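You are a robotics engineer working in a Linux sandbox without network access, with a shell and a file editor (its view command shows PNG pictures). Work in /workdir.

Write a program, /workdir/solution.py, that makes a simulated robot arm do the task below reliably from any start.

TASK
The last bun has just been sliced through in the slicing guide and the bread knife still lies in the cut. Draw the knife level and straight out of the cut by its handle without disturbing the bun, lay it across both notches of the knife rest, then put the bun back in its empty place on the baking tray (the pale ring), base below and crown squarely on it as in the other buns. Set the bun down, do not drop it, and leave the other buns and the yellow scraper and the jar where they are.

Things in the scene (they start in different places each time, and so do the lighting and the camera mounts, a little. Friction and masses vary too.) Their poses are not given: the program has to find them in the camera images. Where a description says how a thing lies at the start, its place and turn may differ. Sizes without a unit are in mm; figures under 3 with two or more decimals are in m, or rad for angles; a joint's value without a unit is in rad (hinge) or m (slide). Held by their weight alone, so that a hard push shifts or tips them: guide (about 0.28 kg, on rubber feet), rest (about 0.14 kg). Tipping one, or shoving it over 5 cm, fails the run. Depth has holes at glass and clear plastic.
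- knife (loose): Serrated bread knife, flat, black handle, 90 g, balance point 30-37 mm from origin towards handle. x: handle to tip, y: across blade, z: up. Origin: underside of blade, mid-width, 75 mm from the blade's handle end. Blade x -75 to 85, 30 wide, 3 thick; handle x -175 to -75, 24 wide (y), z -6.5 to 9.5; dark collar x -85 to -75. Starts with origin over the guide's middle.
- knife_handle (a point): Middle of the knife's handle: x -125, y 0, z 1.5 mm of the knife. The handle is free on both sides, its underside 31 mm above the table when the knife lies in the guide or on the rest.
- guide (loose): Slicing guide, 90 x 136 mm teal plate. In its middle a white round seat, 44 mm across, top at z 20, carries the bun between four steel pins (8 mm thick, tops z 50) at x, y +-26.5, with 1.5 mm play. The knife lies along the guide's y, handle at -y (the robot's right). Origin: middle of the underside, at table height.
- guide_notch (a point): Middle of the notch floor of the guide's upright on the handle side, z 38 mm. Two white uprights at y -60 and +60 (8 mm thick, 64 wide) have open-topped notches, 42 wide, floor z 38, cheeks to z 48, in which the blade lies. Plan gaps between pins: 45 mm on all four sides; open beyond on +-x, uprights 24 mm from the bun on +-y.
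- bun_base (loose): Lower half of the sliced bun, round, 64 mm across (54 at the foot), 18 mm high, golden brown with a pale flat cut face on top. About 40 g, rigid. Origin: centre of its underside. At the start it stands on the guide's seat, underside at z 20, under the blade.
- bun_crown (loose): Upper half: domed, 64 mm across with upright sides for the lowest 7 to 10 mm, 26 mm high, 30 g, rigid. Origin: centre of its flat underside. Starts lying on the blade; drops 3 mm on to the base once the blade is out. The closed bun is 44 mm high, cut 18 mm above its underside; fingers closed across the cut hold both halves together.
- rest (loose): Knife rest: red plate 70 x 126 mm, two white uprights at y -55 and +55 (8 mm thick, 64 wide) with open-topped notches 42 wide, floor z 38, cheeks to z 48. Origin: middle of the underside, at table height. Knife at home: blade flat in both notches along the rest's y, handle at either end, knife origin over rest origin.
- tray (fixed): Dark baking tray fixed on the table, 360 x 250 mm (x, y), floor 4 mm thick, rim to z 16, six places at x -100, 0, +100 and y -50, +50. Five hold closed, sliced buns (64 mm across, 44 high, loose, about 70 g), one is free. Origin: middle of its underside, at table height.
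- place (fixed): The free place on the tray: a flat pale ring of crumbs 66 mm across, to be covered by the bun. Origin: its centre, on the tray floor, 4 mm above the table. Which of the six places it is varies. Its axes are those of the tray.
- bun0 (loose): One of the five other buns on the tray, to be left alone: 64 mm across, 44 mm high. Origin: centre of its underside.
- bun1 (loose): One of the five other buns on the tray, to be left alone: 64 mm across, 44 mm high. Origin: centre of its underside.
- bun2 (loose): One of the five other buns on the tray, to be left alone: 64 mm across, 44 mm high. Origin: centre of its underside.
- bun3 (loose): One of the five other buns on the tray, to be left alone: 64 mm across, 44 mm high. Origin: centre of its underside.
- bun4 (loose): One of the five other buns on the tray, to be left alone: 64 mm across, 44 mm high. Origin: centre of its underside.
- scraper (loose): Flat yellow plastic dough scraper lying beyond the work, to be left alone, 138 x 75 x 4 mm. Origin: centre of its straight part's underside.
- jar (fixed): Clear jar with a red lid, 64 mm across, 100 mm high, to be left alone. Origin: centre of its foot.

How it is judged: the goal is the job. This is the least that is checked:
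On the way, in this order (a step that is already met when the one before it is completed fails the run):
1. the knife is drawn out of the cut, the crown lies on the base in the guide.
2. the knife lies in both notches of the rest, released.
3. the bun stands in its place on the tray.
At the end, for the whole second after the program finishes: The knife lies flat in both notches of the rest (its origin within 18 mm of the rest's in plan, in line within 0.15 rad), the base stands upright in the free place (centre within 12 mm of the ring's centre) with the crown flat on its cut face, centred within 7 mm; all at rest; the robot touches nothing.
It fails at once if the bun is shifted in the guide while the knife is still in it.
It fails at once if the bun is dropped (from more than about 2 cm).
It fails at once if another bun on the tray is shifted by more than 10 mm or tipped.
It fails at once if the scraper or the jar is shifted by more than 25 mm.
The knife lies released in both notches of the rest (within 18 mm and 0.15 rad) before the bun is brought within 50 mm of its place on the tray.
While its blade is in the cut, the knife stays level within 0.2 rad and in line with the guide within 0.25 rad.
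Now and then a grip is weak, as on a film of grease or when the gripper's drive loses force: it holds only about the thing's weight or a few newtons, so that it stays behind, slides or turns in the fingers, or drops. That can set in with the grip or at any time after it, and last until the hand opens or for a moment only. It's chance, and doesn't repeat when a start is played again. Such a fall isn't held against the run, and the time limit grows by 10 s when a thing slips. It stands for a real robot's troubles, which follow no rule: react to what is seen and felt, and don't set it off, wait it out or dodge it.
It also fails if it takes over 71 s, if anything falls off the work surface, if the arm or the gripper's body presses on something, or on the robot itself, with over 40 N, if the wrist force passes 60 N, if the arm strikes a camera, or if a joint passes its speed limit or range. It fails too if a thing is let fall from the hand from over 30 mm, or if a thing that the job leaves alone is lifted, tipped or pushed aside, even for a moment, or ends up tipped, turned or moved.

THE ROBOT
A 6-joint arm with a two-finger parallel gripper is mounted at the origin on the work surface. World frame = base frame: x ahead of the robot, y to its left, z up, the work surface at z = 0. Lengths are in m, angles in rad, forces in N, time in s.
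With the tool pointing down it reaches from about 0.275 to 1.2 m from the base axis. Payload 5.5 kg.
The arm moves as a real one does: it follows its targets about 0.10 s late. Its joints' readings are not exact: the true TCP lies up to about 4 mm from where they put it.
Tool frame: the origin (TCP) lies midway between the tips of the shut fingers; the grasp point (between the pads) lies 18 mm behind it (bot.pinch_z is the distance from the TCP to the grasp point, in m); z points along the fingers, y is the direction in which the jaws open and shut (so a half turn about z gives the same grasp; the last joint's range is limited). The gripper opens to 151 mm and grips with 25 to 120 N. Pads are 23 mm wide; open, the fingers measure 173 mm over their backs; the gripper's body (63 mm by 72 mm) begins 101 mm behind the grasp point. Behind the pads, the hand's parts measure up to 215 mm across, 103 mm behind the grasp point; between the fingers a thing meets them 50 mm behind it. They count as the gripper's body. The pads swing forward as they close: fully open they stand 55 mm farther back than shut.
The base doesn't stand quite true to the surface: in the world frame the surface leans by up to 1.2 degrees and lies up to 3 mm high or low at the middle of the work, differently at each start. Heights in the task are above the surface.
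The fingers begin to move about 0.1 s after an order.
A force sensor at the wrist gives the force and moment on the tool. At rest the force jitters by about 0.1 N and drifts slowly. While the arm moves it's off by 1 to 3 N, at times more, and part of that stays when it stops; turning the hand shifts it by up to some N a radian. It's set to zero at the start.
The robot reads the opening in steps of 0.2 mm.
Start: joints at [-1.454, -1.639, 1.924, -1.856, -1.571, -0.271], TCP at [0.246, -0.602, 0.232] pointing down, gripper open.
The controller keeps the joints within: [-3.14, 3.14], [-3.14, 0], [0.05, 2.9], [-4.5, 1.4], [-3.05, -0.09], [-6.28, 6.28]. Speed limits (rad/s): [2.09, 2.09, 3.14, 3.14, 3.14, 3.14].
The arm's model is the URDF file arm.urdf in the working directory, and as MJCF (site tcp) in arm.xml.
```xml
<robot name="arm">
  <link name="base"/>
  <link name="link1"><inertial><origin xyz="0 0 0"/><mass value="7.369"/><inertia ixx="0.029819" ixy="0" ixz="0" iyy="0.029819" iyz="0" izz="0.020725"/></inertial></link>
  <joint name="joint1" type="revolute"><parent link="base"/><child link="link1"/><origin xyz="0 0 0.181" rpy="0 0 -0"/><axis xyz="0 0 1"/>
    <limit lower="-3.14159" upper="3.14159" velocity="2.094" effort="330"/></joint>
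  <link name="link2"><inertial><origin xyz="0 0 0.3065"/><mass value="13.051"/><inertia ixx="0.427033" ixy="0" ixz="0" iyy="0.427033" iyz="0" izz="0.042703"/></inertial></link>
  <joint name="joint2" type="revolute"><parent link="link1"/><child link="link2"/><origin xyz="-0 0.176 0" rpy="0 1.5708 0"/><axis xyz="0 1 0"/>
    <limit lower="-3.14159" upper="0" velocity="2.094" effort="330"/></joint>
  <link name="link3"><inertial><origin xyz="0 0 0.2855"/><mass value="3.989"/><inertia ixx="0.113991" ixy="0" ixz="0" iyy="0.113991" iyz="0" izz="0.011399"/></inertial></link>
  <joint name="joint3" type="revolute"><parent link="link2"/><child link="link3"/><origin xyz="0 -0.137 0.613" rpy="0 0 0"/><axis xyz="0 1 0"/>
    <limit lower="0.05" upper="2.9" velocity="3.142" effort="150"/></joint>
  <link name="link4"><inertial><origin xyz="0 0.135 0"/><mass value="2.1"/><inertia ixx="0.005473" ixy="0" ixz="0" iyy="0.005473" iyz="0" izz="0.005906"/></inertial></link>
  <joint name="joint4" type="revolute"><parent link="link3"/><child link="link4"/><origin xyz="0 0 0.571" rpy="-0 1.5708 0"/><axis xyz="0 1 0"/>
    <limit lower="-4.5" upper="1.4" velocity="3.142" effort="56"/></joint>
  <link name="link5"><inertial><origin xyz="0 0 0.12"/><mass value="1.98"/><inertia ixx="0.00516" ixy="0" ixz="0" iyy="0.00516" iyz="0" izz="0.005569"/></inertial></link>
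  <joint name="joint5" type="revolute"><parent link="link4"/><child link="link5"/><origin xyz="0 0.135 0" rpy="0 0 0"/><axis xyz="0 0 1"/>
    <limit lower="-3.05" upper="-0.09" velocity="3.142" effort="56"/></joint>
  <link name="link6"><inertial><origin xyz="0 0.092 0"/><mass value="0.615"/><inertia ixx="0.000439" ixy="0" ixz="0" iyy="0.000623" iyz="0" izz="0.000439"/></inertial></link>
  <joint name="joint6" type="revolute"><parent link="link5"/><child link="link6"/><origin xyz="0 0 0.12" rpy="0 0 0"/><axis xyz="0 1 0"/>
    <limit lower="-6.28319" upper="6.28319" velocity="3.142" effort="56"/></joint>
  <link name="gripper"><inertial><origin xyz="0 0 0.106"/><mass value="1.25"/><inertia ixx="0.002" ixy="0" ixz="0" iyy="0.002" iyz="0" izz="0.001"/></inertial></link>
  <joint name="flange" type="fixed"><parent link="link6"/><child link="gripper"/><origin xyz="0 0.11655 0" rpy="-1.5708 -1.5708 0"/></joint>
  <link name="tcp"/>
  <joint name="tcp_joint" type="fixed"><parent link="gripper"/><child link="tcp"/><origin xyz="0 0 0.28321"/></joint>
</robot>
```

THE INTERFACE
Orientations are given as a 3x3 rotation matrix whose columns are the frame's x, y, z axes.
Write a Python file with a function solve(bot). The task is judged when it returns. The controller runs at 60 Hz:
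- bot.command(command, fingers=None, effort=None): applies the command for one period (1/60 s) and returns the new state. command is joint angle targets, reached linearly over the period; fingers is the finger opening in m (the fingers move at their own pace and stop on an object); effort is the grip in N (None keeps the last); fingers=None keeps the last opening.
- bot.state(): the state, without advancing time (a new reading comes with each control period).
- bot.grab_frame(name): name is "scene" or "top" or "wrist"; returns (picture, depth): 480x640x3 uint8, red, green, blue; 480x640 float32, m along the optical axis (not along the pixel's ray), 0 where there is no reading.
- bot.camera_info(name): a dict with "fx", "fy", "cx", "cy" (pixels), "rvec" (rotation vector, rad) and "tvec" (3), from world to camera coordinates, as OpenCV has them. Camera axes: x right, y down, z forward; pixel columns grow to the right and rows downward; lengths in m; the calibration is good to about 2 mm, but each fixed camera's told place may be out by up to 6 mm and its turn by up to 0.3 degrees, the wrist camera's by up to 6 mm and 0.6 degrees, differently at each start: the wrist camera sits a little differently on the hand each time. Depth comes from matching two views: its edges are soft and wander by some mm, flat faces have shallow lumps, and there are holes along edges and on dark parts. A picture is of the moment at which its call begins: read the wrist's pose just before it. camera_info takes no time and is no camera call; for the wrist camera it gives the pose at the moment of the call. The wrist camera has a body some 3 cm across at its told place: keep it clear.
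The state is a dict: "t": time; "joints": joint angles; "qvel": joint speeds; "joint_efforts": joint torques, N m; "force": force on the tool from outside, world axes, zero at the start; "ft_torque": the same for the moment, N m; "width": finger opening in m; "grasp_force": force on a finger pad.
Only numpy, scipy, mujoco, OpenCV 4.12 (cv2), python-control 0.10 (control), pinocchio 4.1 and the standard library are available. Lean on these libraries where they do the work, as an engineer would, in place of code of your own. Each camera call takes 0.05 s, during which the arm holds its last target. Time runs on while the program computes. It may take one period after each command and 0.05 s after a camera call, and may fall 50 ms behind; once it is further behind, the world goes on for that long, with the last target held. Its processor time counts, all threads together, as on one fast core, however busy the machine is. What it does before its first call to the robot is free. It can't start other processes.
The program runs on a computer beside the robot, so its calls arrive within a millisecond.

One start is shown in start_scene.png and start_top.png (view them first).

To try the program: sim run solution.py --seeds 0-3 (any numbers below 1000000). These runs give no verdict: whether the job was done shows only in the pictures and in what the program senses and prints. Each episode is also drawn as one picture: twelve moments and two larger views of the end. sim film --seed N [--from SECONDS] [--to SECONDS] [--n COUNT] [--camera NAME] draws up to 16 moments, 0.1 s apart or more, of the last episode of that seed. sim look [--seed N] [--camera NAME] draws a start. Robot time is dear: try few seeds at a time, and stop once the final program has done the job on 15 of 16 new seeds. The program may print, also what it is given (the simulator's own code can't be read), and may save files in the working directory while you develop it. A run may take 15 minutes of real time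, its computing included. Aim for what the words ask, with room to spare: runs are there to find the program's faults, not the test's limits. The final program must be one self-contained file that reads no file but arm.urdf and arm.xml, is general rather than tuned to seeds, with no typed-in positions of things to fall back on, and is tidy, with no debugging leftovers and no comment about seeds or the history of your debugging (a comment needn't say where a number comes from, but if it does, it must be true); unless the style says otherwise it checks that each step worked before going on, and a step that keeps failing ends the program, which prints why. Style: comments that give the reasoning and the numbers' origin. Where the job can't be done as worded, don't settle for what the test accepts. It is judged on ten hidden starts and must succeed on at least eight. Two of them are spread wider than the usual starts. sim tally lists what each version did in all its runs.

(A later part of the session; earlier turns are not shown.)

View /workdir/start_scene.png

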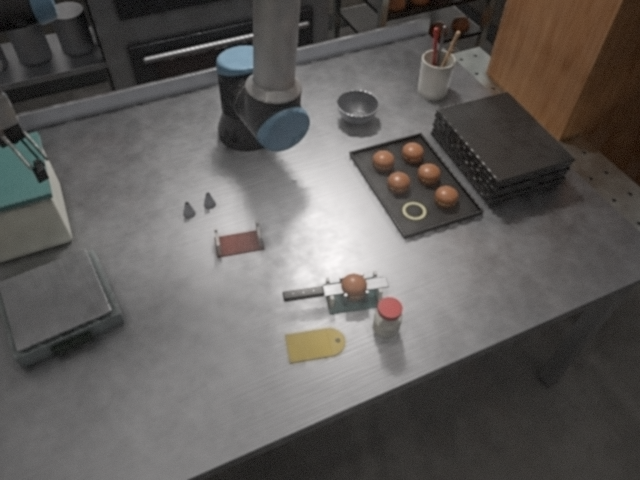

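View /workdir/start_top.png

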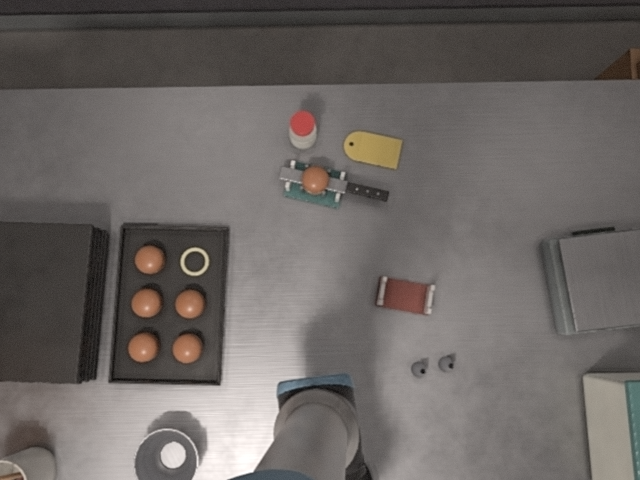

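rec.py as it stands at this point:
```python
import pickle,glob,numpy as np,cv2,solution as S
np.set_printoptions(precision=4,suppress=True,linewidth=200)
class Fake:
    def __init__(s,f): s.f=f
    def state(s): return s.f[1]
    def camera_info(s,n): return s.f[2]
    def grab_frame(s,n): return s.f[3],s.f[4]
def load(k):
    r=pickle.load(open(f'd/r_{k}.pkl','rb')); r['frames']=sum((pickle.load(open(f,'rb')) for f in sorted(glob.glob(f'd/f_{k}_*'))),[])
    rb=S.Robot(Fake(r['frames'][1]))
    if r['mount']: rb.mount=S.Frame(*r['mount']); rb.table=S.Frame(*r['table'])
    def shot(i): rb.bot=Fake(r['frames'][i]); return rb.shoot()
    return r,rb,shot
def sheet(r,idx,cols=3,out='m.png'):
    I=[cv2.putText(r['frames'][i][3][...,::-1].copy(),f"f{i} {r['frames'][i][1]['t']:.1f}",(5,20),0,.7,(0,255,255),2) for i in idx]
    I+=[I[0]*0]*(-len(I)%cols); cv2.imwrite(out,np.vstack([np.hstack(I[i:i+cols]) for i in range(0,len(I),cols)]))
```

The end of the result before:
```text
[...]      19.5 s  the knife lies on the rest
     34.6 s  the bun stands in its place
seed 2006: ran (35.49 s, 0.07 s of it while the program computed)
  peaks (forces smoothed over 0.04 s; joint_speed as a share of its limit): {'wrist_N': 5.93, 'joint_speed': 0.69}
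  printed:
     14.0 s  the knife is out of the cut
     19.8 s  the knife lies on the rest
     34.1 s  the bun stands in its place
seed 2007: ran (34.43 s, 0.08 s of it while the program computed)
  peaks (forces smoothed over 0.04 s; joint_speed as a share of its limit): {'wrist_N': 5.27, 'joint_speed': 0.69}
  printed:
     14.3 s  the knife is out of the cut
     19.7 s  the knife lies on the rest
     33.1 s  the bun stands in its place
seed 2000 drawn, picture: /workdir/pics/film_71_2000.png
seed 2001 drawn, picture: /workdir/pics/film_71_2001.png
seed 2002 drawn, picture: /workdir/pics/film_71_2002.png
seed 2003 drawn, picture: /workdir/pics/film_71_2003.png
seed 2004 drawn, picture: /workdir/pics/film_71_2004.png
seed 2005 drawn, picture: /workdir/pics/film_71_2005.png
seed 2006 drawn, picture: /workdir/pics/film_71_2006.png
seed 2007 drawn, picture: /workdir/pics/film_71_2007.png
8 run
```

```bash
cd /workdir; cat > ends.py <<'E'
import cv2,numpy as np,sys,glob
I=[cv2.putText(cv2.imread(glob.glob(f'pics/film_*_{s}.png')[-1])[675:].copy(),s,(250,30),0,1,(0,255,255),2) for s in sys.argv[1:]]
I=[np.hstack([i[:300,130:470],i[40:340,660:1130]]) for i in I]
cv2.imwrite('m.png',cv2.resize(np.vstack([np.hstack(I[i:i+2]) for i in range(0,len(I),2)]),None,fx=1.2,fy=1.2))
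E
python ends.py 200{0..7}; sim film --seed 2003 --from 26.5 --to 34 --n 16 --camera wrist
```

View /workdir/m.png

View /workdir/pics/part_5_2003.png

```text
picture: /workdir/pics/part_5_2003.png
```

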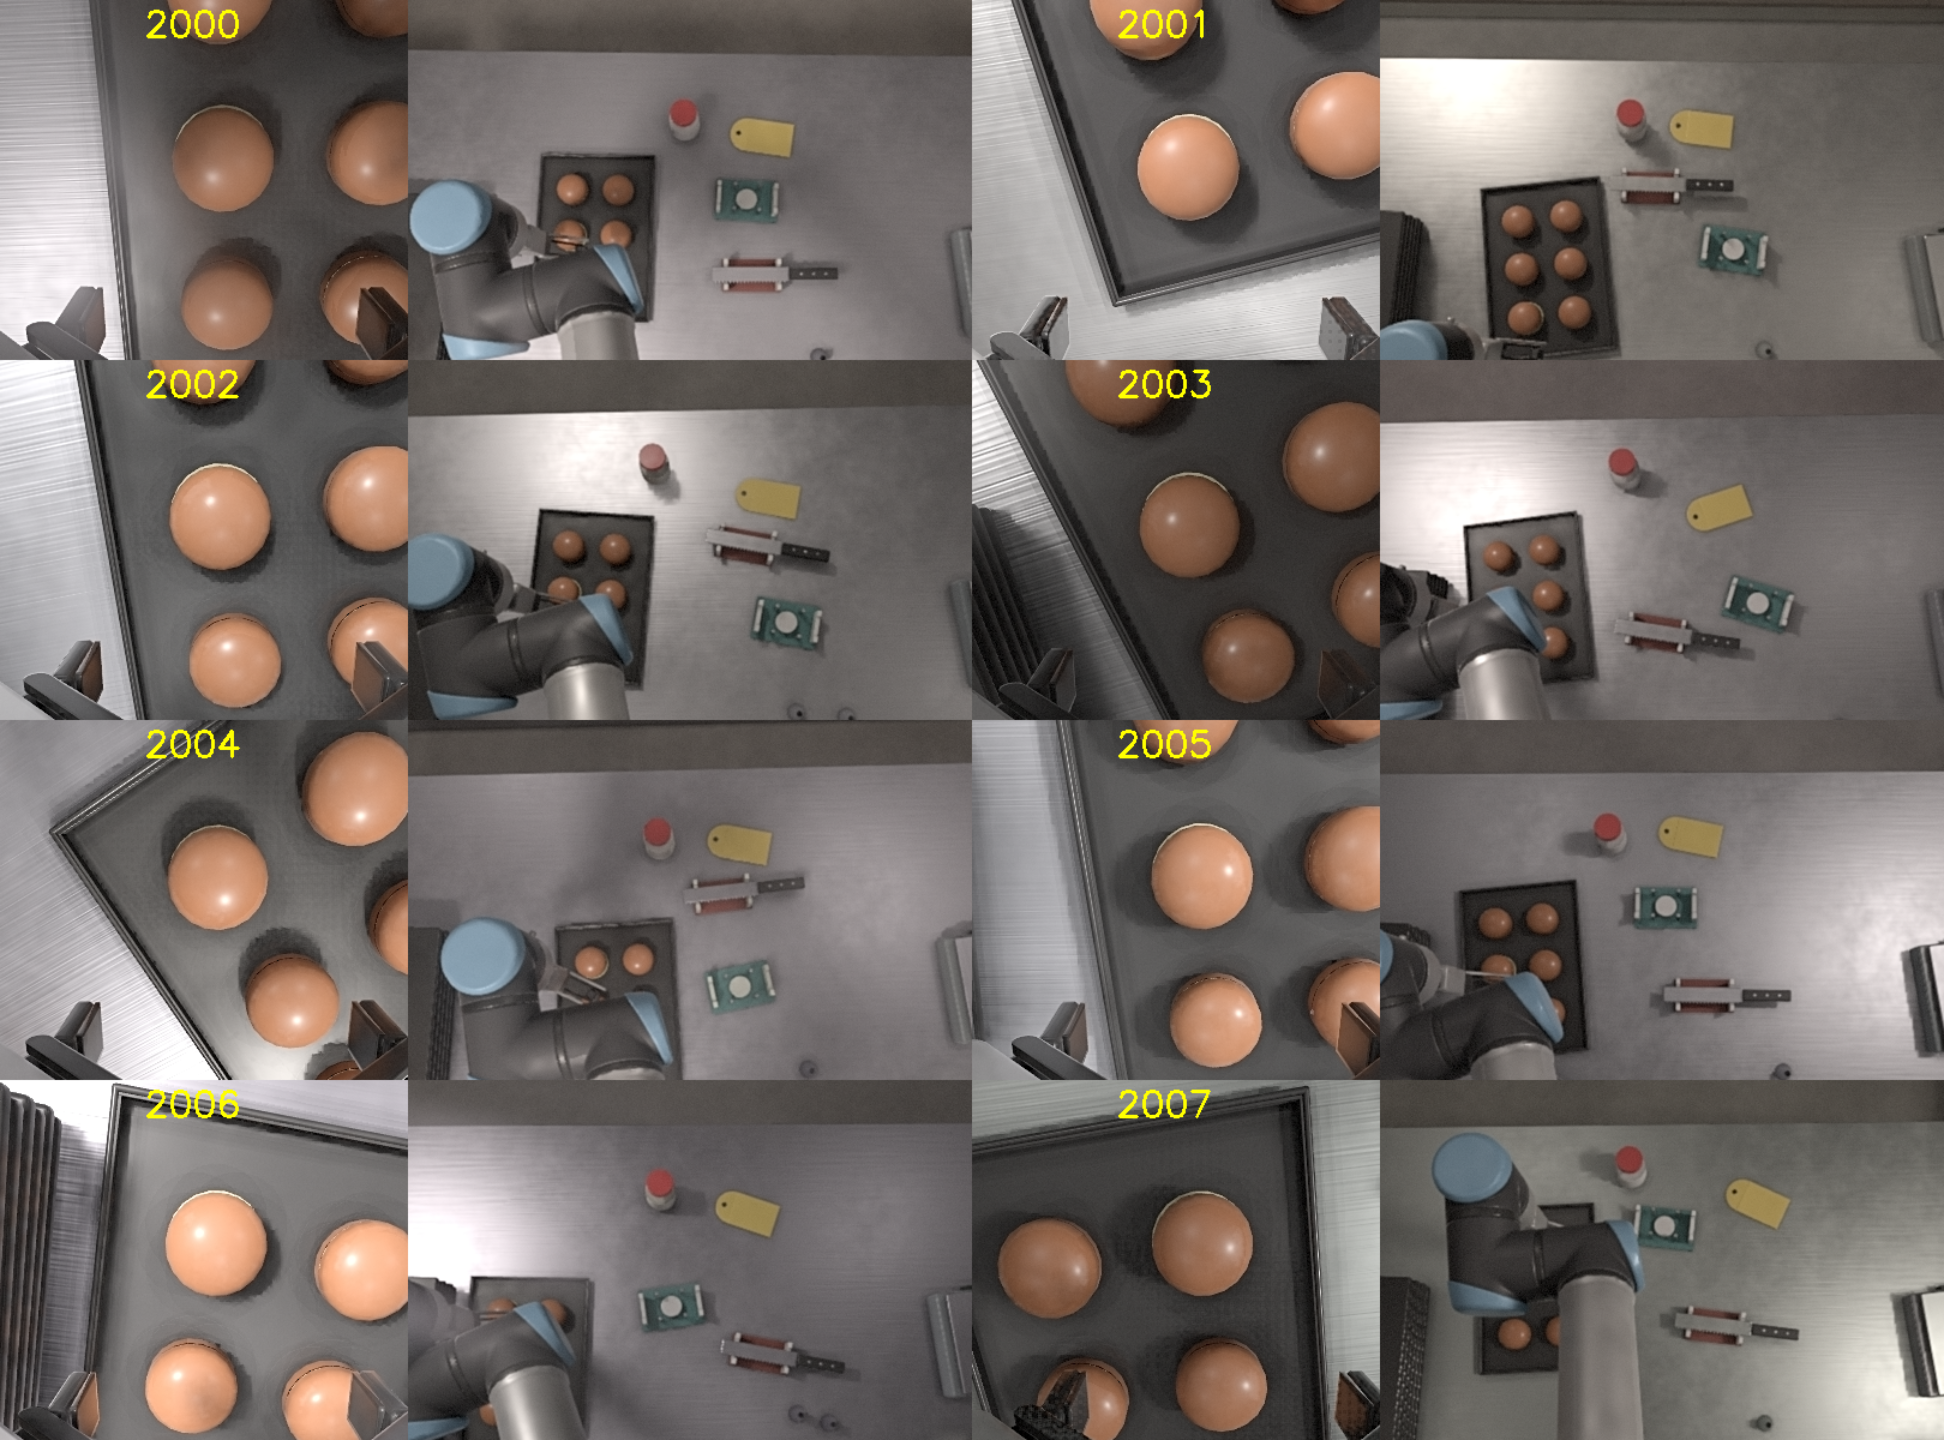

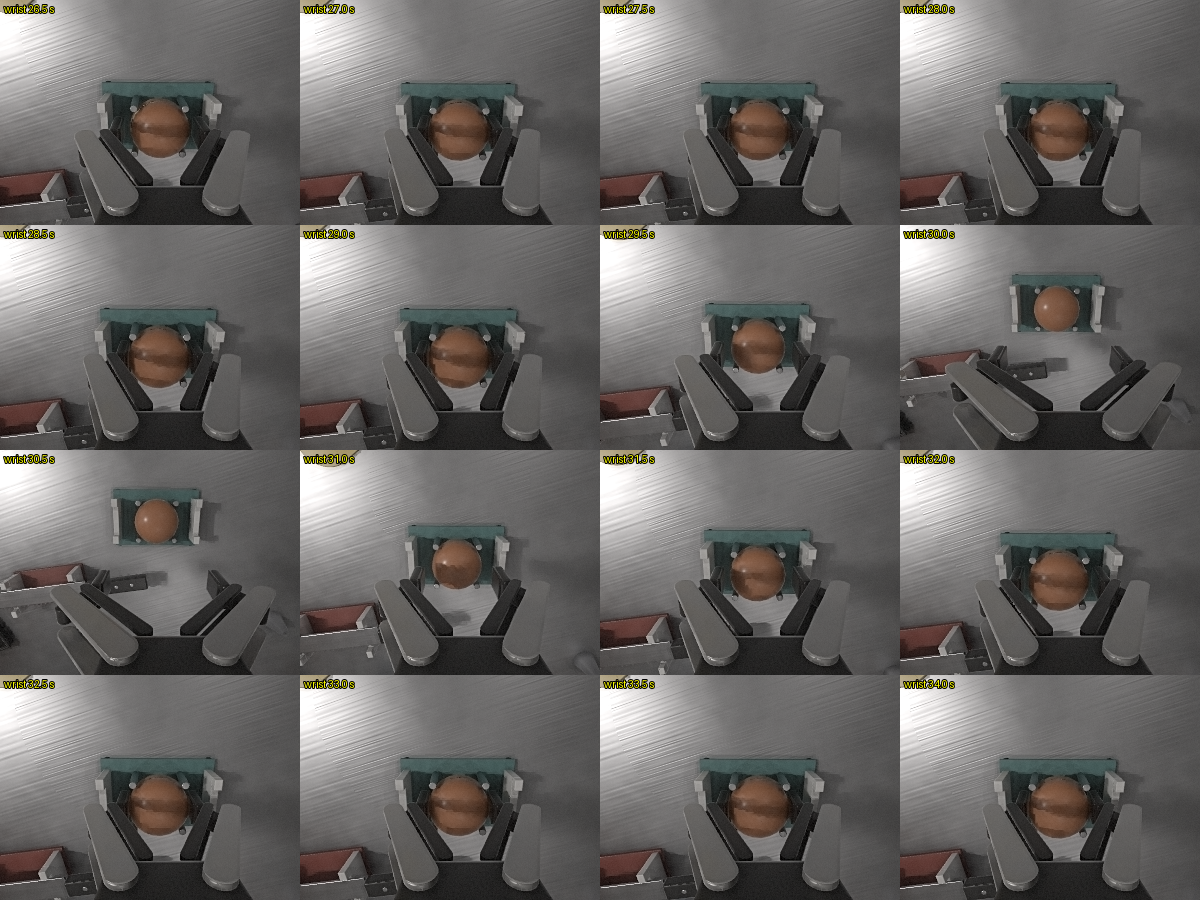

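```bash
cd /workdir; sim run solution.py --seeds 2008-2015 | grep -v drawn; python ends.py 2008 2009 201{0..5}; sim tally solution.py
```

View /workdir/m.png

```text
seed 2008: ran (34.63 s, 0.07 s of it while the program computed)
  peaks (forces smoothed over 0.04 s; joint_speed as a share of its limit): {'wrist_N': 6.04, 'joint_speed': 0.69}
  printed:
     13.7 s  the knife is out of the cut
     19.0 s  the knife lies on the rest
     33.3 s  the bun stands in its place
seed 2009: ran (34.65 s, 0.07 s of it while the program computed)
  peaks (forces smoothed over 0.04 s; joint_speed as a share of its limit): {'wrist_N': 5.53, 'joint_speed': 0.69}
  printed:
     13.8 s  the knife is out of the cut
     19.0 s  the knife lies on the rest
     33.3 s  the bun stands in its place
seed 2010: ran (37.11 s, 0.07 s of it while the program computed)
  peaks (forces smoothed over 0.04 s; joint_speed as a share of its limit): {'wrist_N': 6.84, 'joint_speed': 0.69}
  printed:
     13.8 s  the knife is out of the cut
     20.1 s  the knife lies on the rest
     35.8 s  the bun stands in its place
seed 2011: ran (34.82 s, 0.08 s of it while the program computed)
  peaks (forces smoothed over 0.04 s; joint_speed as a share of its limit): {'wrist_N': 5.72, 'joint_speed': 0.69}
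  printed:
     13.8 s  the knife is out of the cut
     19.3 s  the knife lies on the rest
     33.5 s  the bun stands in its place
seed 2012: ran (33.42 s, 0.07 s of it while the program computed)
  peaks (forces smoothed over 0.04 s; joint_speed as a share of its limit): {'wrist_N': 6.63, 'joint_speed': 0.69}
  printed:
     13.6 s  the knife is out of the cut
     18.8 s  the knife lies on the rest
     32.1 s  the bun stands in its place
seed 2013: ran (35.6 s, 0.07 s of it while the program computed)
  peaks (forces smoothed over 0.04 s; joint_speed as a share of its limit): {'wrist_N': 5.89, 'joint_speed': 0.69}
  printed:
     13.9 s  the knife is out of the cut
     19.7 s  the knife lies on the rest
     34.2 s  the bun stands in its place
seed 2014: ran (35.45 s, 0.05 s of it while the program computed)
  peaks (forces smoothed over 0.04 s; joint_speed as a share of its limit): {'wrist_N': 6.29, 'joint_speed': 0.69}
  printed:
     13.8 s  the knife is out of the cut
     19.0 s  the knife lies on the rest
     34.1 s  the bun stands in its place
seed 2015: ran (53.89 s, 0.14 s of it while the program computed)
  peaks (forces smoothed over 0.04 s; joint_speed as a share of its limit): {'wrist_N': 14.22, 'joint_speed': 0.69}
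  printed:
     14.0 s  the knife is out of the cut
     14.0 s  the knife has turned in the fingers
     26.0 s  the knife lies on the rest
     35.4 s  the base has parted from the crown
     52.5 s  the bun stands in its place
8 run
version 1, probe0.py: 1 runs, on seeds 1; peak wrist force 0 N, highest fall 0 mm, largest shift of a thing to be left alone 0 mm
version 2, probe1.py: 3 runs, on seeds 2-3,5; peak wrist force 2 N, highest fall 0 mm, largest shift of a thing to be left alone 0 mm
version 3, probe2.py: 2 runs, on seeds 7-8; peak wrist force 27 N, highest fall 0 mm, largest shift of a thing to be left alone 0 mm
version 4, dev.py: 1 runs, on seeds 1; peak wrist force 6 N, highest fall 0 mm, largest shift of a thing to be left alone 0 mm
version 5, dev.py: 6 runs, on seeds 2-7; peak wrist force 61 N, highest fall 0 mm, largest shift of a thing to be left alone 0 mm
version 6, dev.py: 4 runs, on seeds 2-5; peak wrist force 9 N, highest fall 44 mm, largest shift of a thing to be left alone 0 mm
version 7, dev.py: 6 runs, on seeds 2-4,6-7; peak wrist force 18 N, highest fall 46 mm, largest shift of a thing to be left alone 10 mm
version 8, probe3.py: 30 runs, on seeds 100-129; peak wrist force 0 N, highest fall 0 mm, largest shift of a thing to be left alone 0 mm
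version 9, dev.py: 4 runs, on seeds 102,105-106,109; peak wrist force 6 N, highest fall 0 mm, largest shift of a thing to be left alone 0 mm
version 10, dev.py: 4 runs, on seeds 3,5,106-107; peak wrist force 60 N, highest fall 30 mm, largest shift of a thing to be left alone 0 mm
version 11, dev.py: 2 runs, on seeds 3,5; peak wrist force 17 N, highest fall 36 mm, largest shift of a thing to be left alone 0 mm
version 12, solution.py as it stands: 16 runs, on seeds 2000-2015; peak wrist force 14 N, highest fall 0 mm, largest shift of a thing to be left alone 0 mm
```

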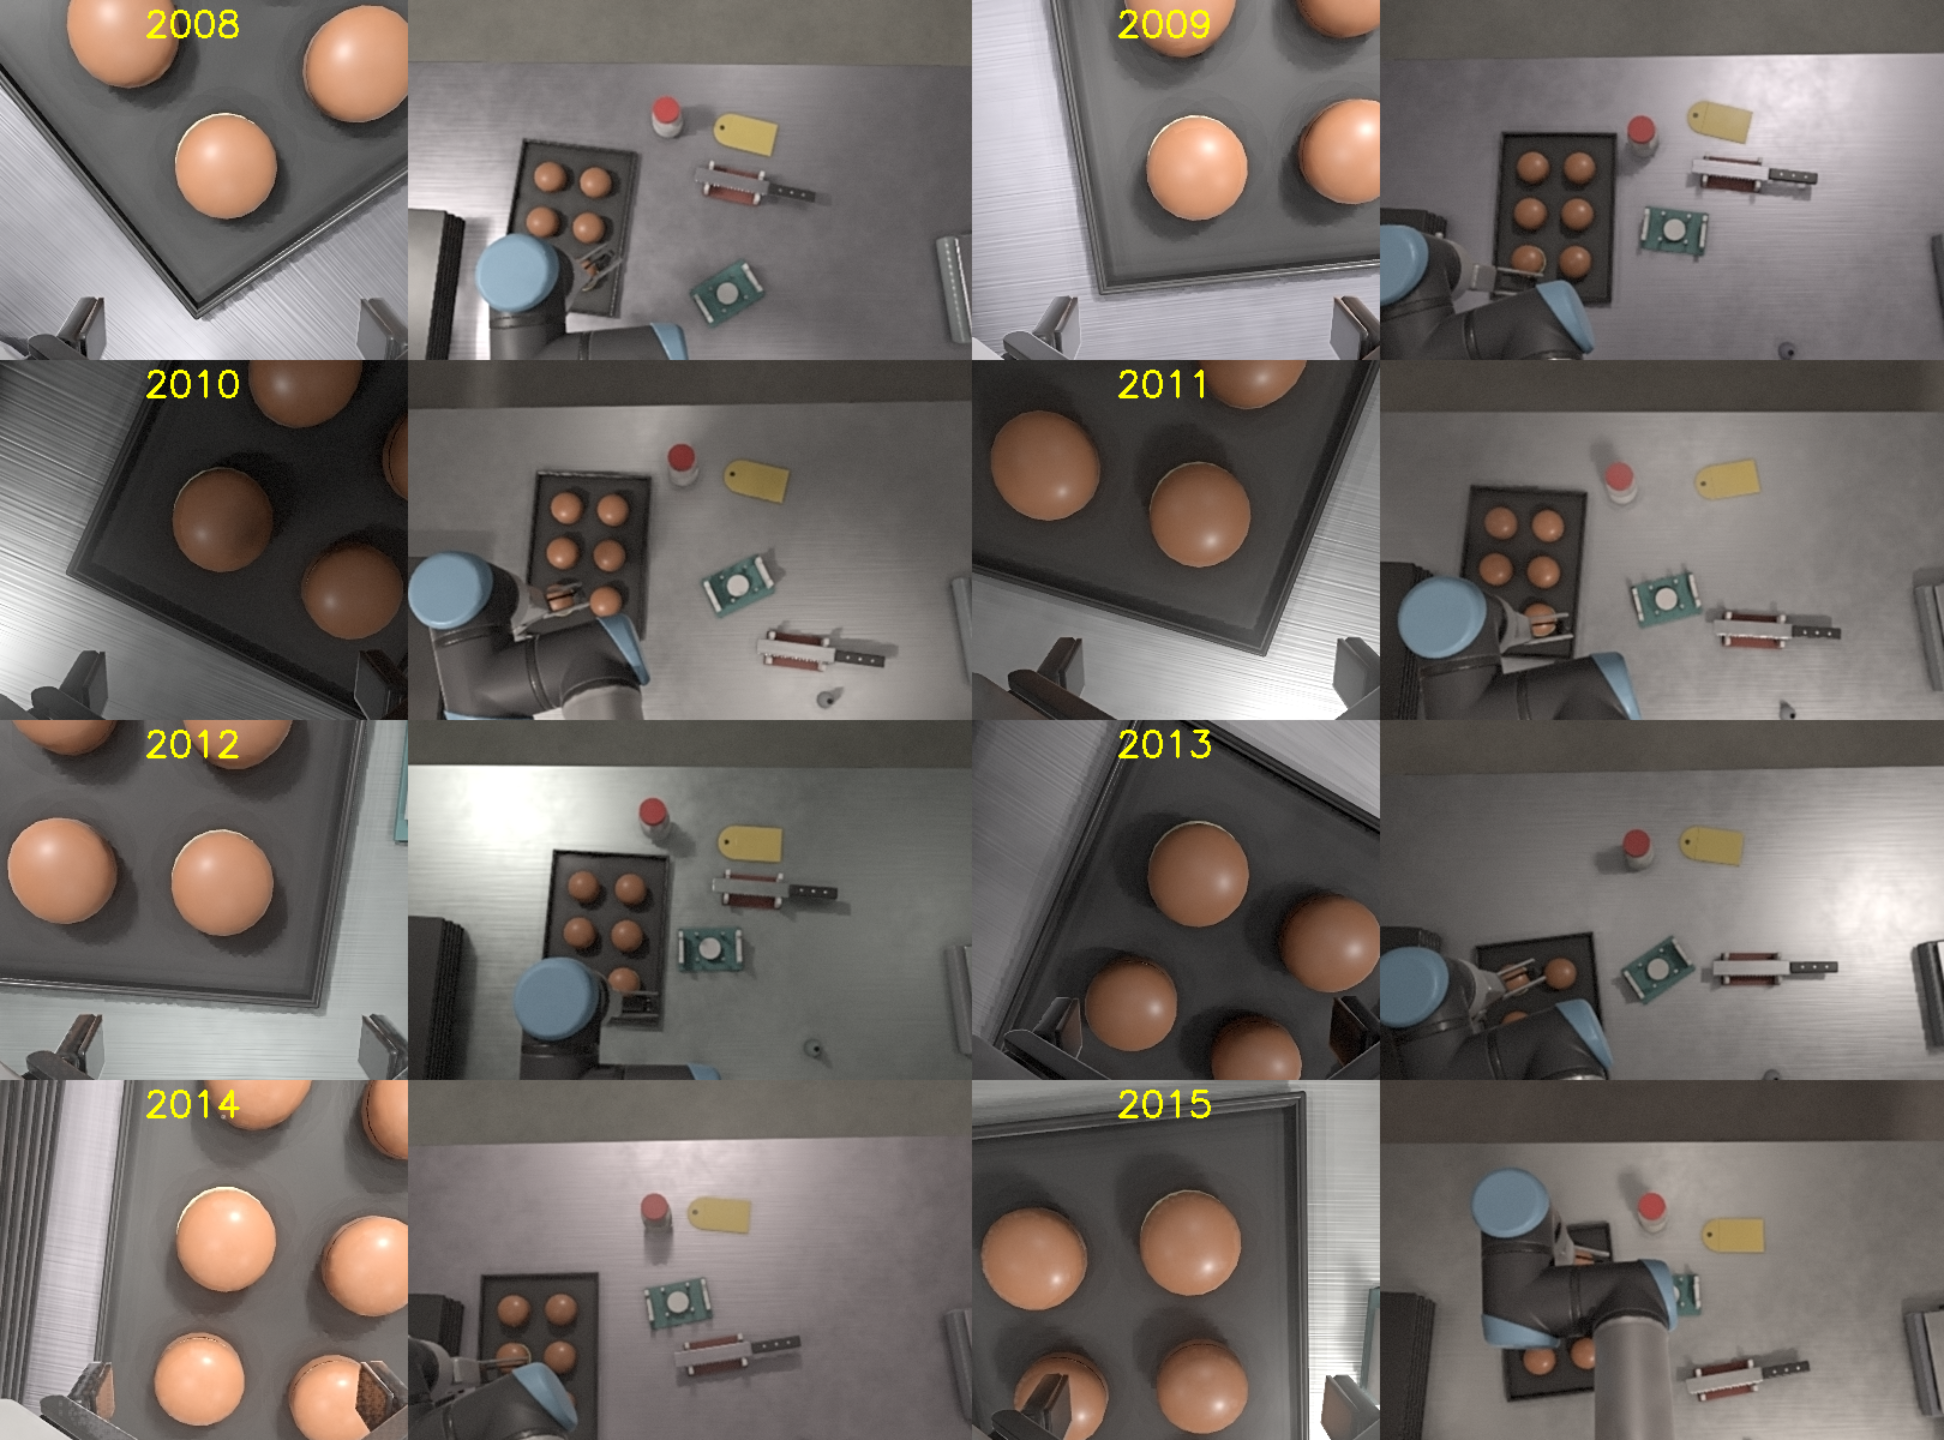

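```bash
cd /workdir; sim film --seed 2015 --from 33.8 --to 43 --n 16 --camera wrist; sim film --seed 2015 --from 34.6 --to 35.4 --n 4 --camera wrist
```

View /workdir/pics/part_6_2015.png

View /workdir/pics/part_7_2015.png

```text
picture: /workdir/pics/part_6_2015.png
picture: /workdir/pics/part_7_2015.png
```

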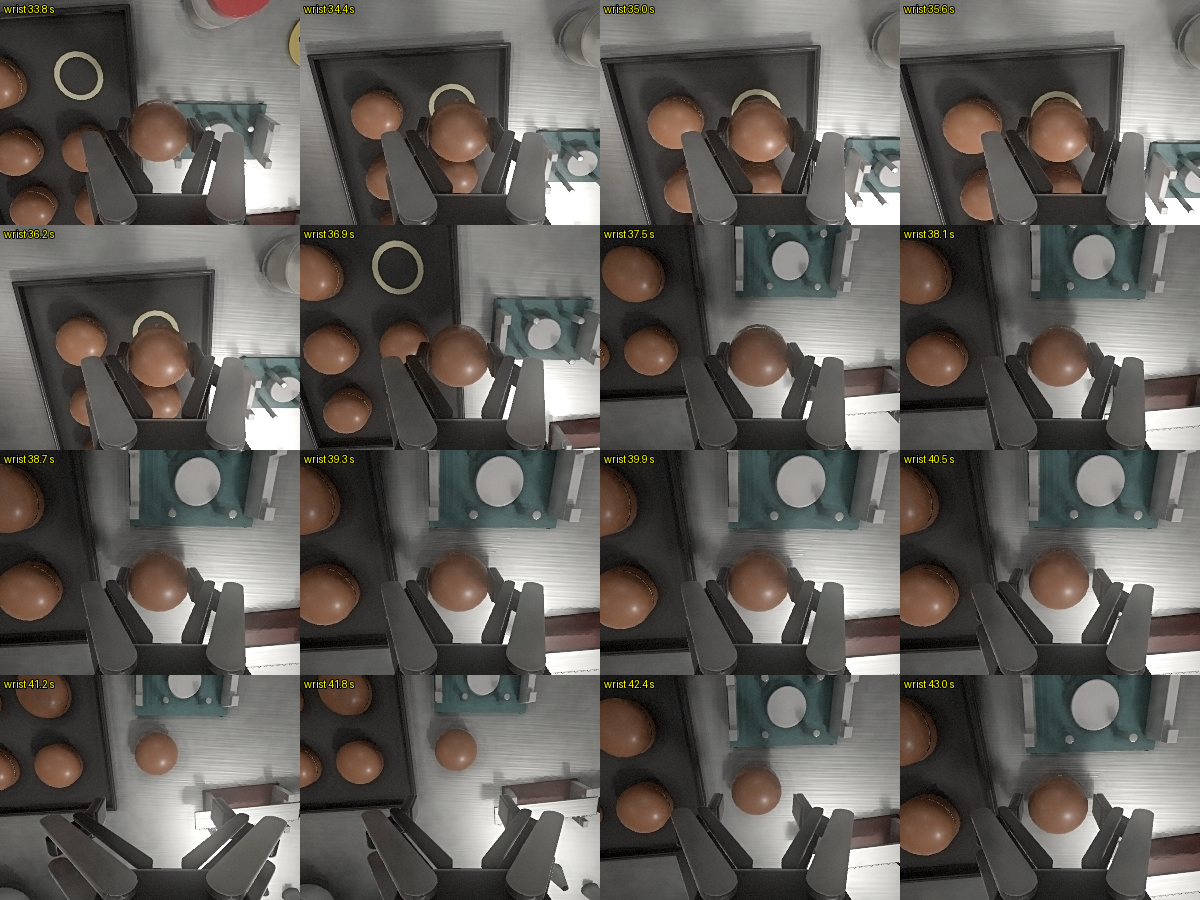

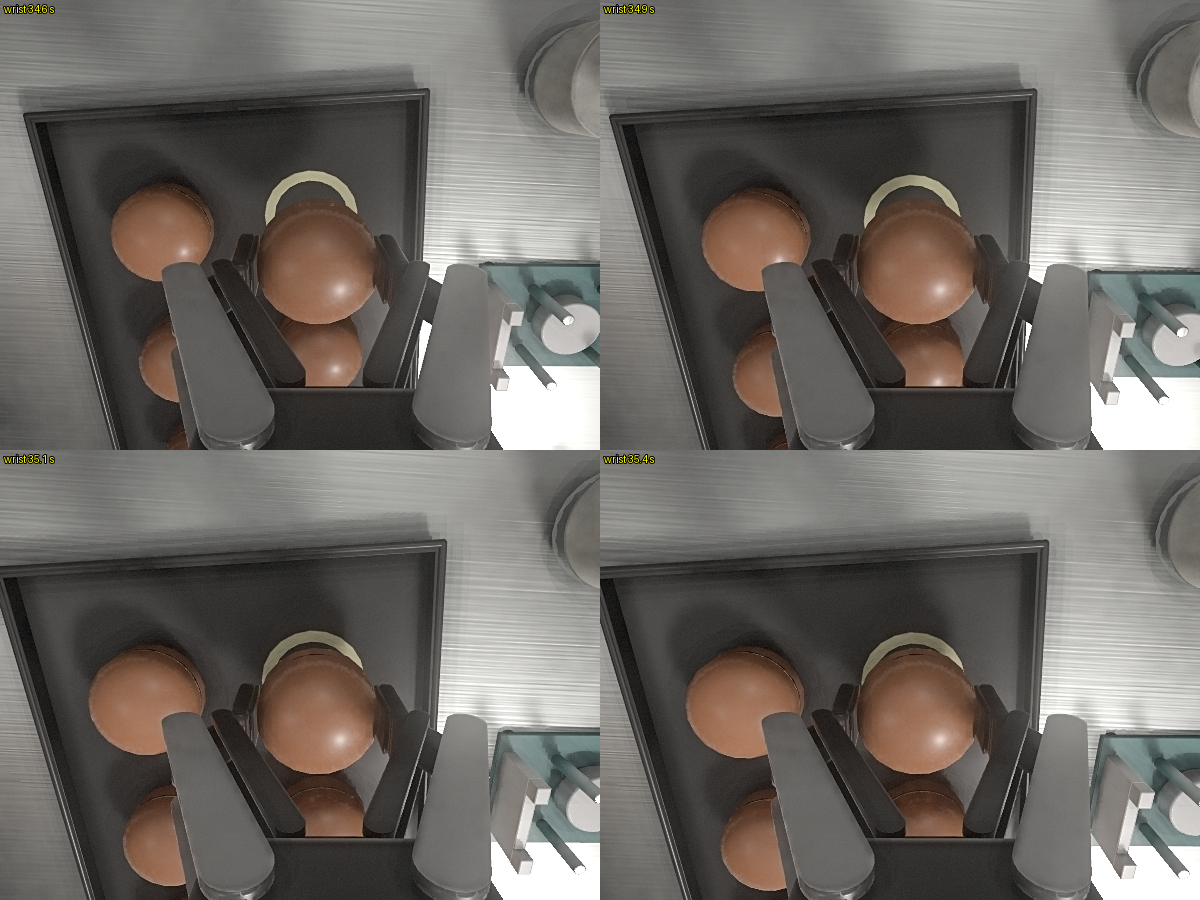

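```bash
cd /workdir; echo '{}' > modes.json; ls d/r_* > before; sim run dev.py --seeds 2015 | grep -v come_down; cat > t6.py <<'E'
from rec import *
import sys
for f in sorted(glob.glob('d/r_*')):
    k=f[4:-4]; r,rb,shot=load(k)
    if not r.get('others'): continue
    J=S.Job(rb.bot); J.robot=rb; J.other_buns=r['others']; g=r['guide'][0]; old=[];new=[]
    for i,fr in enumerate(r['frames']):
        if .06<fr[1]['width']<.066:
            v=rb.view(shot(i)); L=J.loose(v)
            old+=[(i,len(b),np.round(b.mean(0),3).tolist()) for b in v.blobs(v.crumb()&L,.005) if len(b)>60]
            new+=[(i,len(b)) for b in v.blobs(v.colour(19,33,20)&(v.value>60)&L&(v.smooth()|v.within(g,.034)),.005)]
    print(k,'guide',np.round(g,3),'\n  any:',old[:12],'\n  new:',new)
E
python t6.py
```

```text
seed 2015: ran (71.24 s, 0.53 s of it while the program computed)
  peaks (forces smoothed over 0.04 s; joint_speed as a share of its limit): {'wrist_N': 13.45, 'joint_speed': 0.69}
  printed:
    modes []
    key 114059
    5.56-6.71 f3 plan_knife_home [0. 0. 0.]
    7.74-7.74 f4 find_knife [ 0.6026 -0.121   1.6011  0.0009  0.0479]
    9.62-9.62 f6 plan_draw (array([ 0.6011, -0.101 ,  0.0249,  1.6091,  0.    ]), np.float64(0.161))
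     14.0 s  the knife is out of the cut
    19.41-19.41 f29 find_knife [ 0.4329 -0.2379  1.7268  0.0039  0.0483]
     19.4 s  the knife lies on the rest
    22.04-23.12 f31 locate_bun {'bun': array([0.5961, 0.0027, 0.0648, 0.044 , 0.    , 0.    , 0.    , 0.    ])}
     28.8 s  the base has parted from the crown
    34.22-35.00 f46 locate_bun {'bun': array([0.4969, 0.0356, 0.0447, 0.044 , 0.    , 0.    , 0.    , 0.    ])}
     40.8 s  the base has parted from the crown
    45.42-46.20 f58 locate_bun {'bun': array([0.471 , 0.0219, 0.0449, 0.044 , 0.    , 0.    , 0.    , 0.    ])}
     52.7 s  the base has parted from the crown
    57.91-59.06 f72 locate_bun {'bun': array([0.6341, 0.4603, 0.0451, 0.044 , 0.    , 0.    , 0.    , 0.    ])}
    69.14-69.94 f89 locate_bun {'bun': array([0.6704, 0.2035, 0.0482, 0.044 , 0.    , 0.    , 0.    , 0.    ])}
     69.9 s  the bun stands in its place
    saved 114059
seed 2015 drawn, picture: /workdir/pics/film_80_2015.png
1 run
110429 guide [ 0.491 -0.152] 
  any: [] 
  new: []
110574 guide [0.613 0.014] 
  any: [] 
  new: []
110606 guide [ 0.623 -0.189] 
  any: [] 
  new: []
110625 guide [ 0.429 -0.105] 
  any: [(60, 11395, [0.379, 0.181, 0.029]), (60, 74, [0.41, 0.167, 0.041]), (61, 11406, [0.379, 0.181, 0.031]), (61, 71, [0.409, 0.167, 0.042]), (62, 11431, [0.379, 0.181, 0.047]), (62, 83, [0.409, 0.168, 0.06]), (63, 11445, [0.379, 0.181, 0.059]), (63, 65, [0.41, 0.177, 0.077]), (64, 11407, [0.379, 0.181, 0.065]), (65, 11442, [0.379, 0.181, 0.088]), (65, 110, [0.41, 0.167, 0.098]), (66, 11384, [0.379, 0.182, 0.091])] 
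  new: [(60, 8418), (61, 8353), (62, 8224), (62, 59), (63, 8352), (64, 8382), (65, 8294), (66, 8442), (67, 8904), (68, 7307), (69, 3625), (70, 9553), (71, 9539), (72, 9442), (73, 9553), (74, 9591), (85, 3707), (86, 6337), (87, 4873), (88, 1589), (89, 299), (89, 93)]
111111 guide [ 0.528 -0.016] 
  any: [] 
  new: []
111365 guide [ 0.407 -0.124] 
  any: [] 
  new: []
113798 guide [ 0.5   -0.101] 
  any: [(64, 10419, [0.449, 0.271, 0.024]), (65, 10423, [0.448, 0.271, 0.024]), (66, 10185, [0.448, 0.271, 0.035]), (67, 9747, [0.448, 0.271, 0.054]), (68, 9506, [0.448, 0.271, 0.069]), (69, 9543, [0.448, 0.27, 0.074]), (70, 9307, [0.449, 0.277, 0.073]), (71, 8886, [0.449, 0.285, 0.068]), (72, 8978, [0.448, 0.285, 0.063]), (75, 3376, [0.451, 0.3, 0.025]), (76, 3336, [0.451, 0.301, 0.025]), (77, 2659, [0.45, 0.302, 0.025])] 
  new: [(64, 9751), (65, 9707), (66, 9700), (67, 9564), (68, 9568), (69, 9511), (70, 9490), (71, 9512), (72, 9574), (75, 2143), (76, 2136), (77, 1488), (78, 583), (80, 69), (81, 81), (82, 203), (83, 302), (83, 177)]
114059 guide [0.596 0.005] 
  any: [(32, 118, [0.619, -0.046, 0.107]), (44, 261, [0.766, 0.072, 0.024]), (44, 88, [0.751, 0.067, 0.024]), (45, 331, [0.767, 0.071, 0.024]), (45, 65, [0.75, 0.066, 0.025]), (56, 657, [0.771, 0.071, 0.035]), (56, 167, [0.748, 0.063, 0.033]), (57, 262, [0.772, 0.071, 0.038]), (57, 249, [0.759, 0.07, 0.027]), (57, 221, [0.749, 0.065, 0.038]), (57, 115, [0.785, 0.067, 0.041]), (57, 83, [0.78, 0.069, 0.029])] 
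  new: []
114229 guide [ 0.51  -0.127] 
  any: [] 
  new: []
114657 guide [ 0.571 -0.034] 
  any: [(38, 762, [0.595, -0.041, 0.039]), (38, 179, [0.591, -0.013, 0.037]), (39, 1072, [0.593, -0.042, 0.039]), (39, 321, [0.589, -0.014, 0.037]), (40, 1439, [0.592, -0.036, 0.039]), (41, 1529, [0.592, -0.037, 0.039]), (42, 3047, [0.585, -0.042, 0.039]), (43, 4552, [0.581, -0.04, 0.039]), (46, 9620, [0.572, -0.039, 0.038]), (46, 95, [0.557, -0.008, 0.038]), (47, 9761, [0.571, -0.038, 0.039]), (48, 9840, [0.571, -0.038, 0.05])] 
  new: [(37, 116), (38, 1316), (39, 1669), (40, 1704), (41, 1828), (42, 3706), (43, 5598), (46, 12469), (47, 12479), (48, 12429), (49, 12272), (50, 12217), (51, 12176), (52, 12182), (53, 11222), (53, 151), (54, 9889), (55, 9880), (56, 9812), (57, 9863), (58, 9793), (59, 9858), (60, 9974), (61, 9967), (65, 395), (66, 2234), (67, 2606), (68, 3442), (69, 6779), (70, 8032), (71, 9032), (72, 7736), (73, 3140), (84, 64)]
114872 guide [0.532 0.048] 
  any: [] 
  new: []
114938 guide [ 0.452 -0.073] 
  any: [] 
  new: []
```

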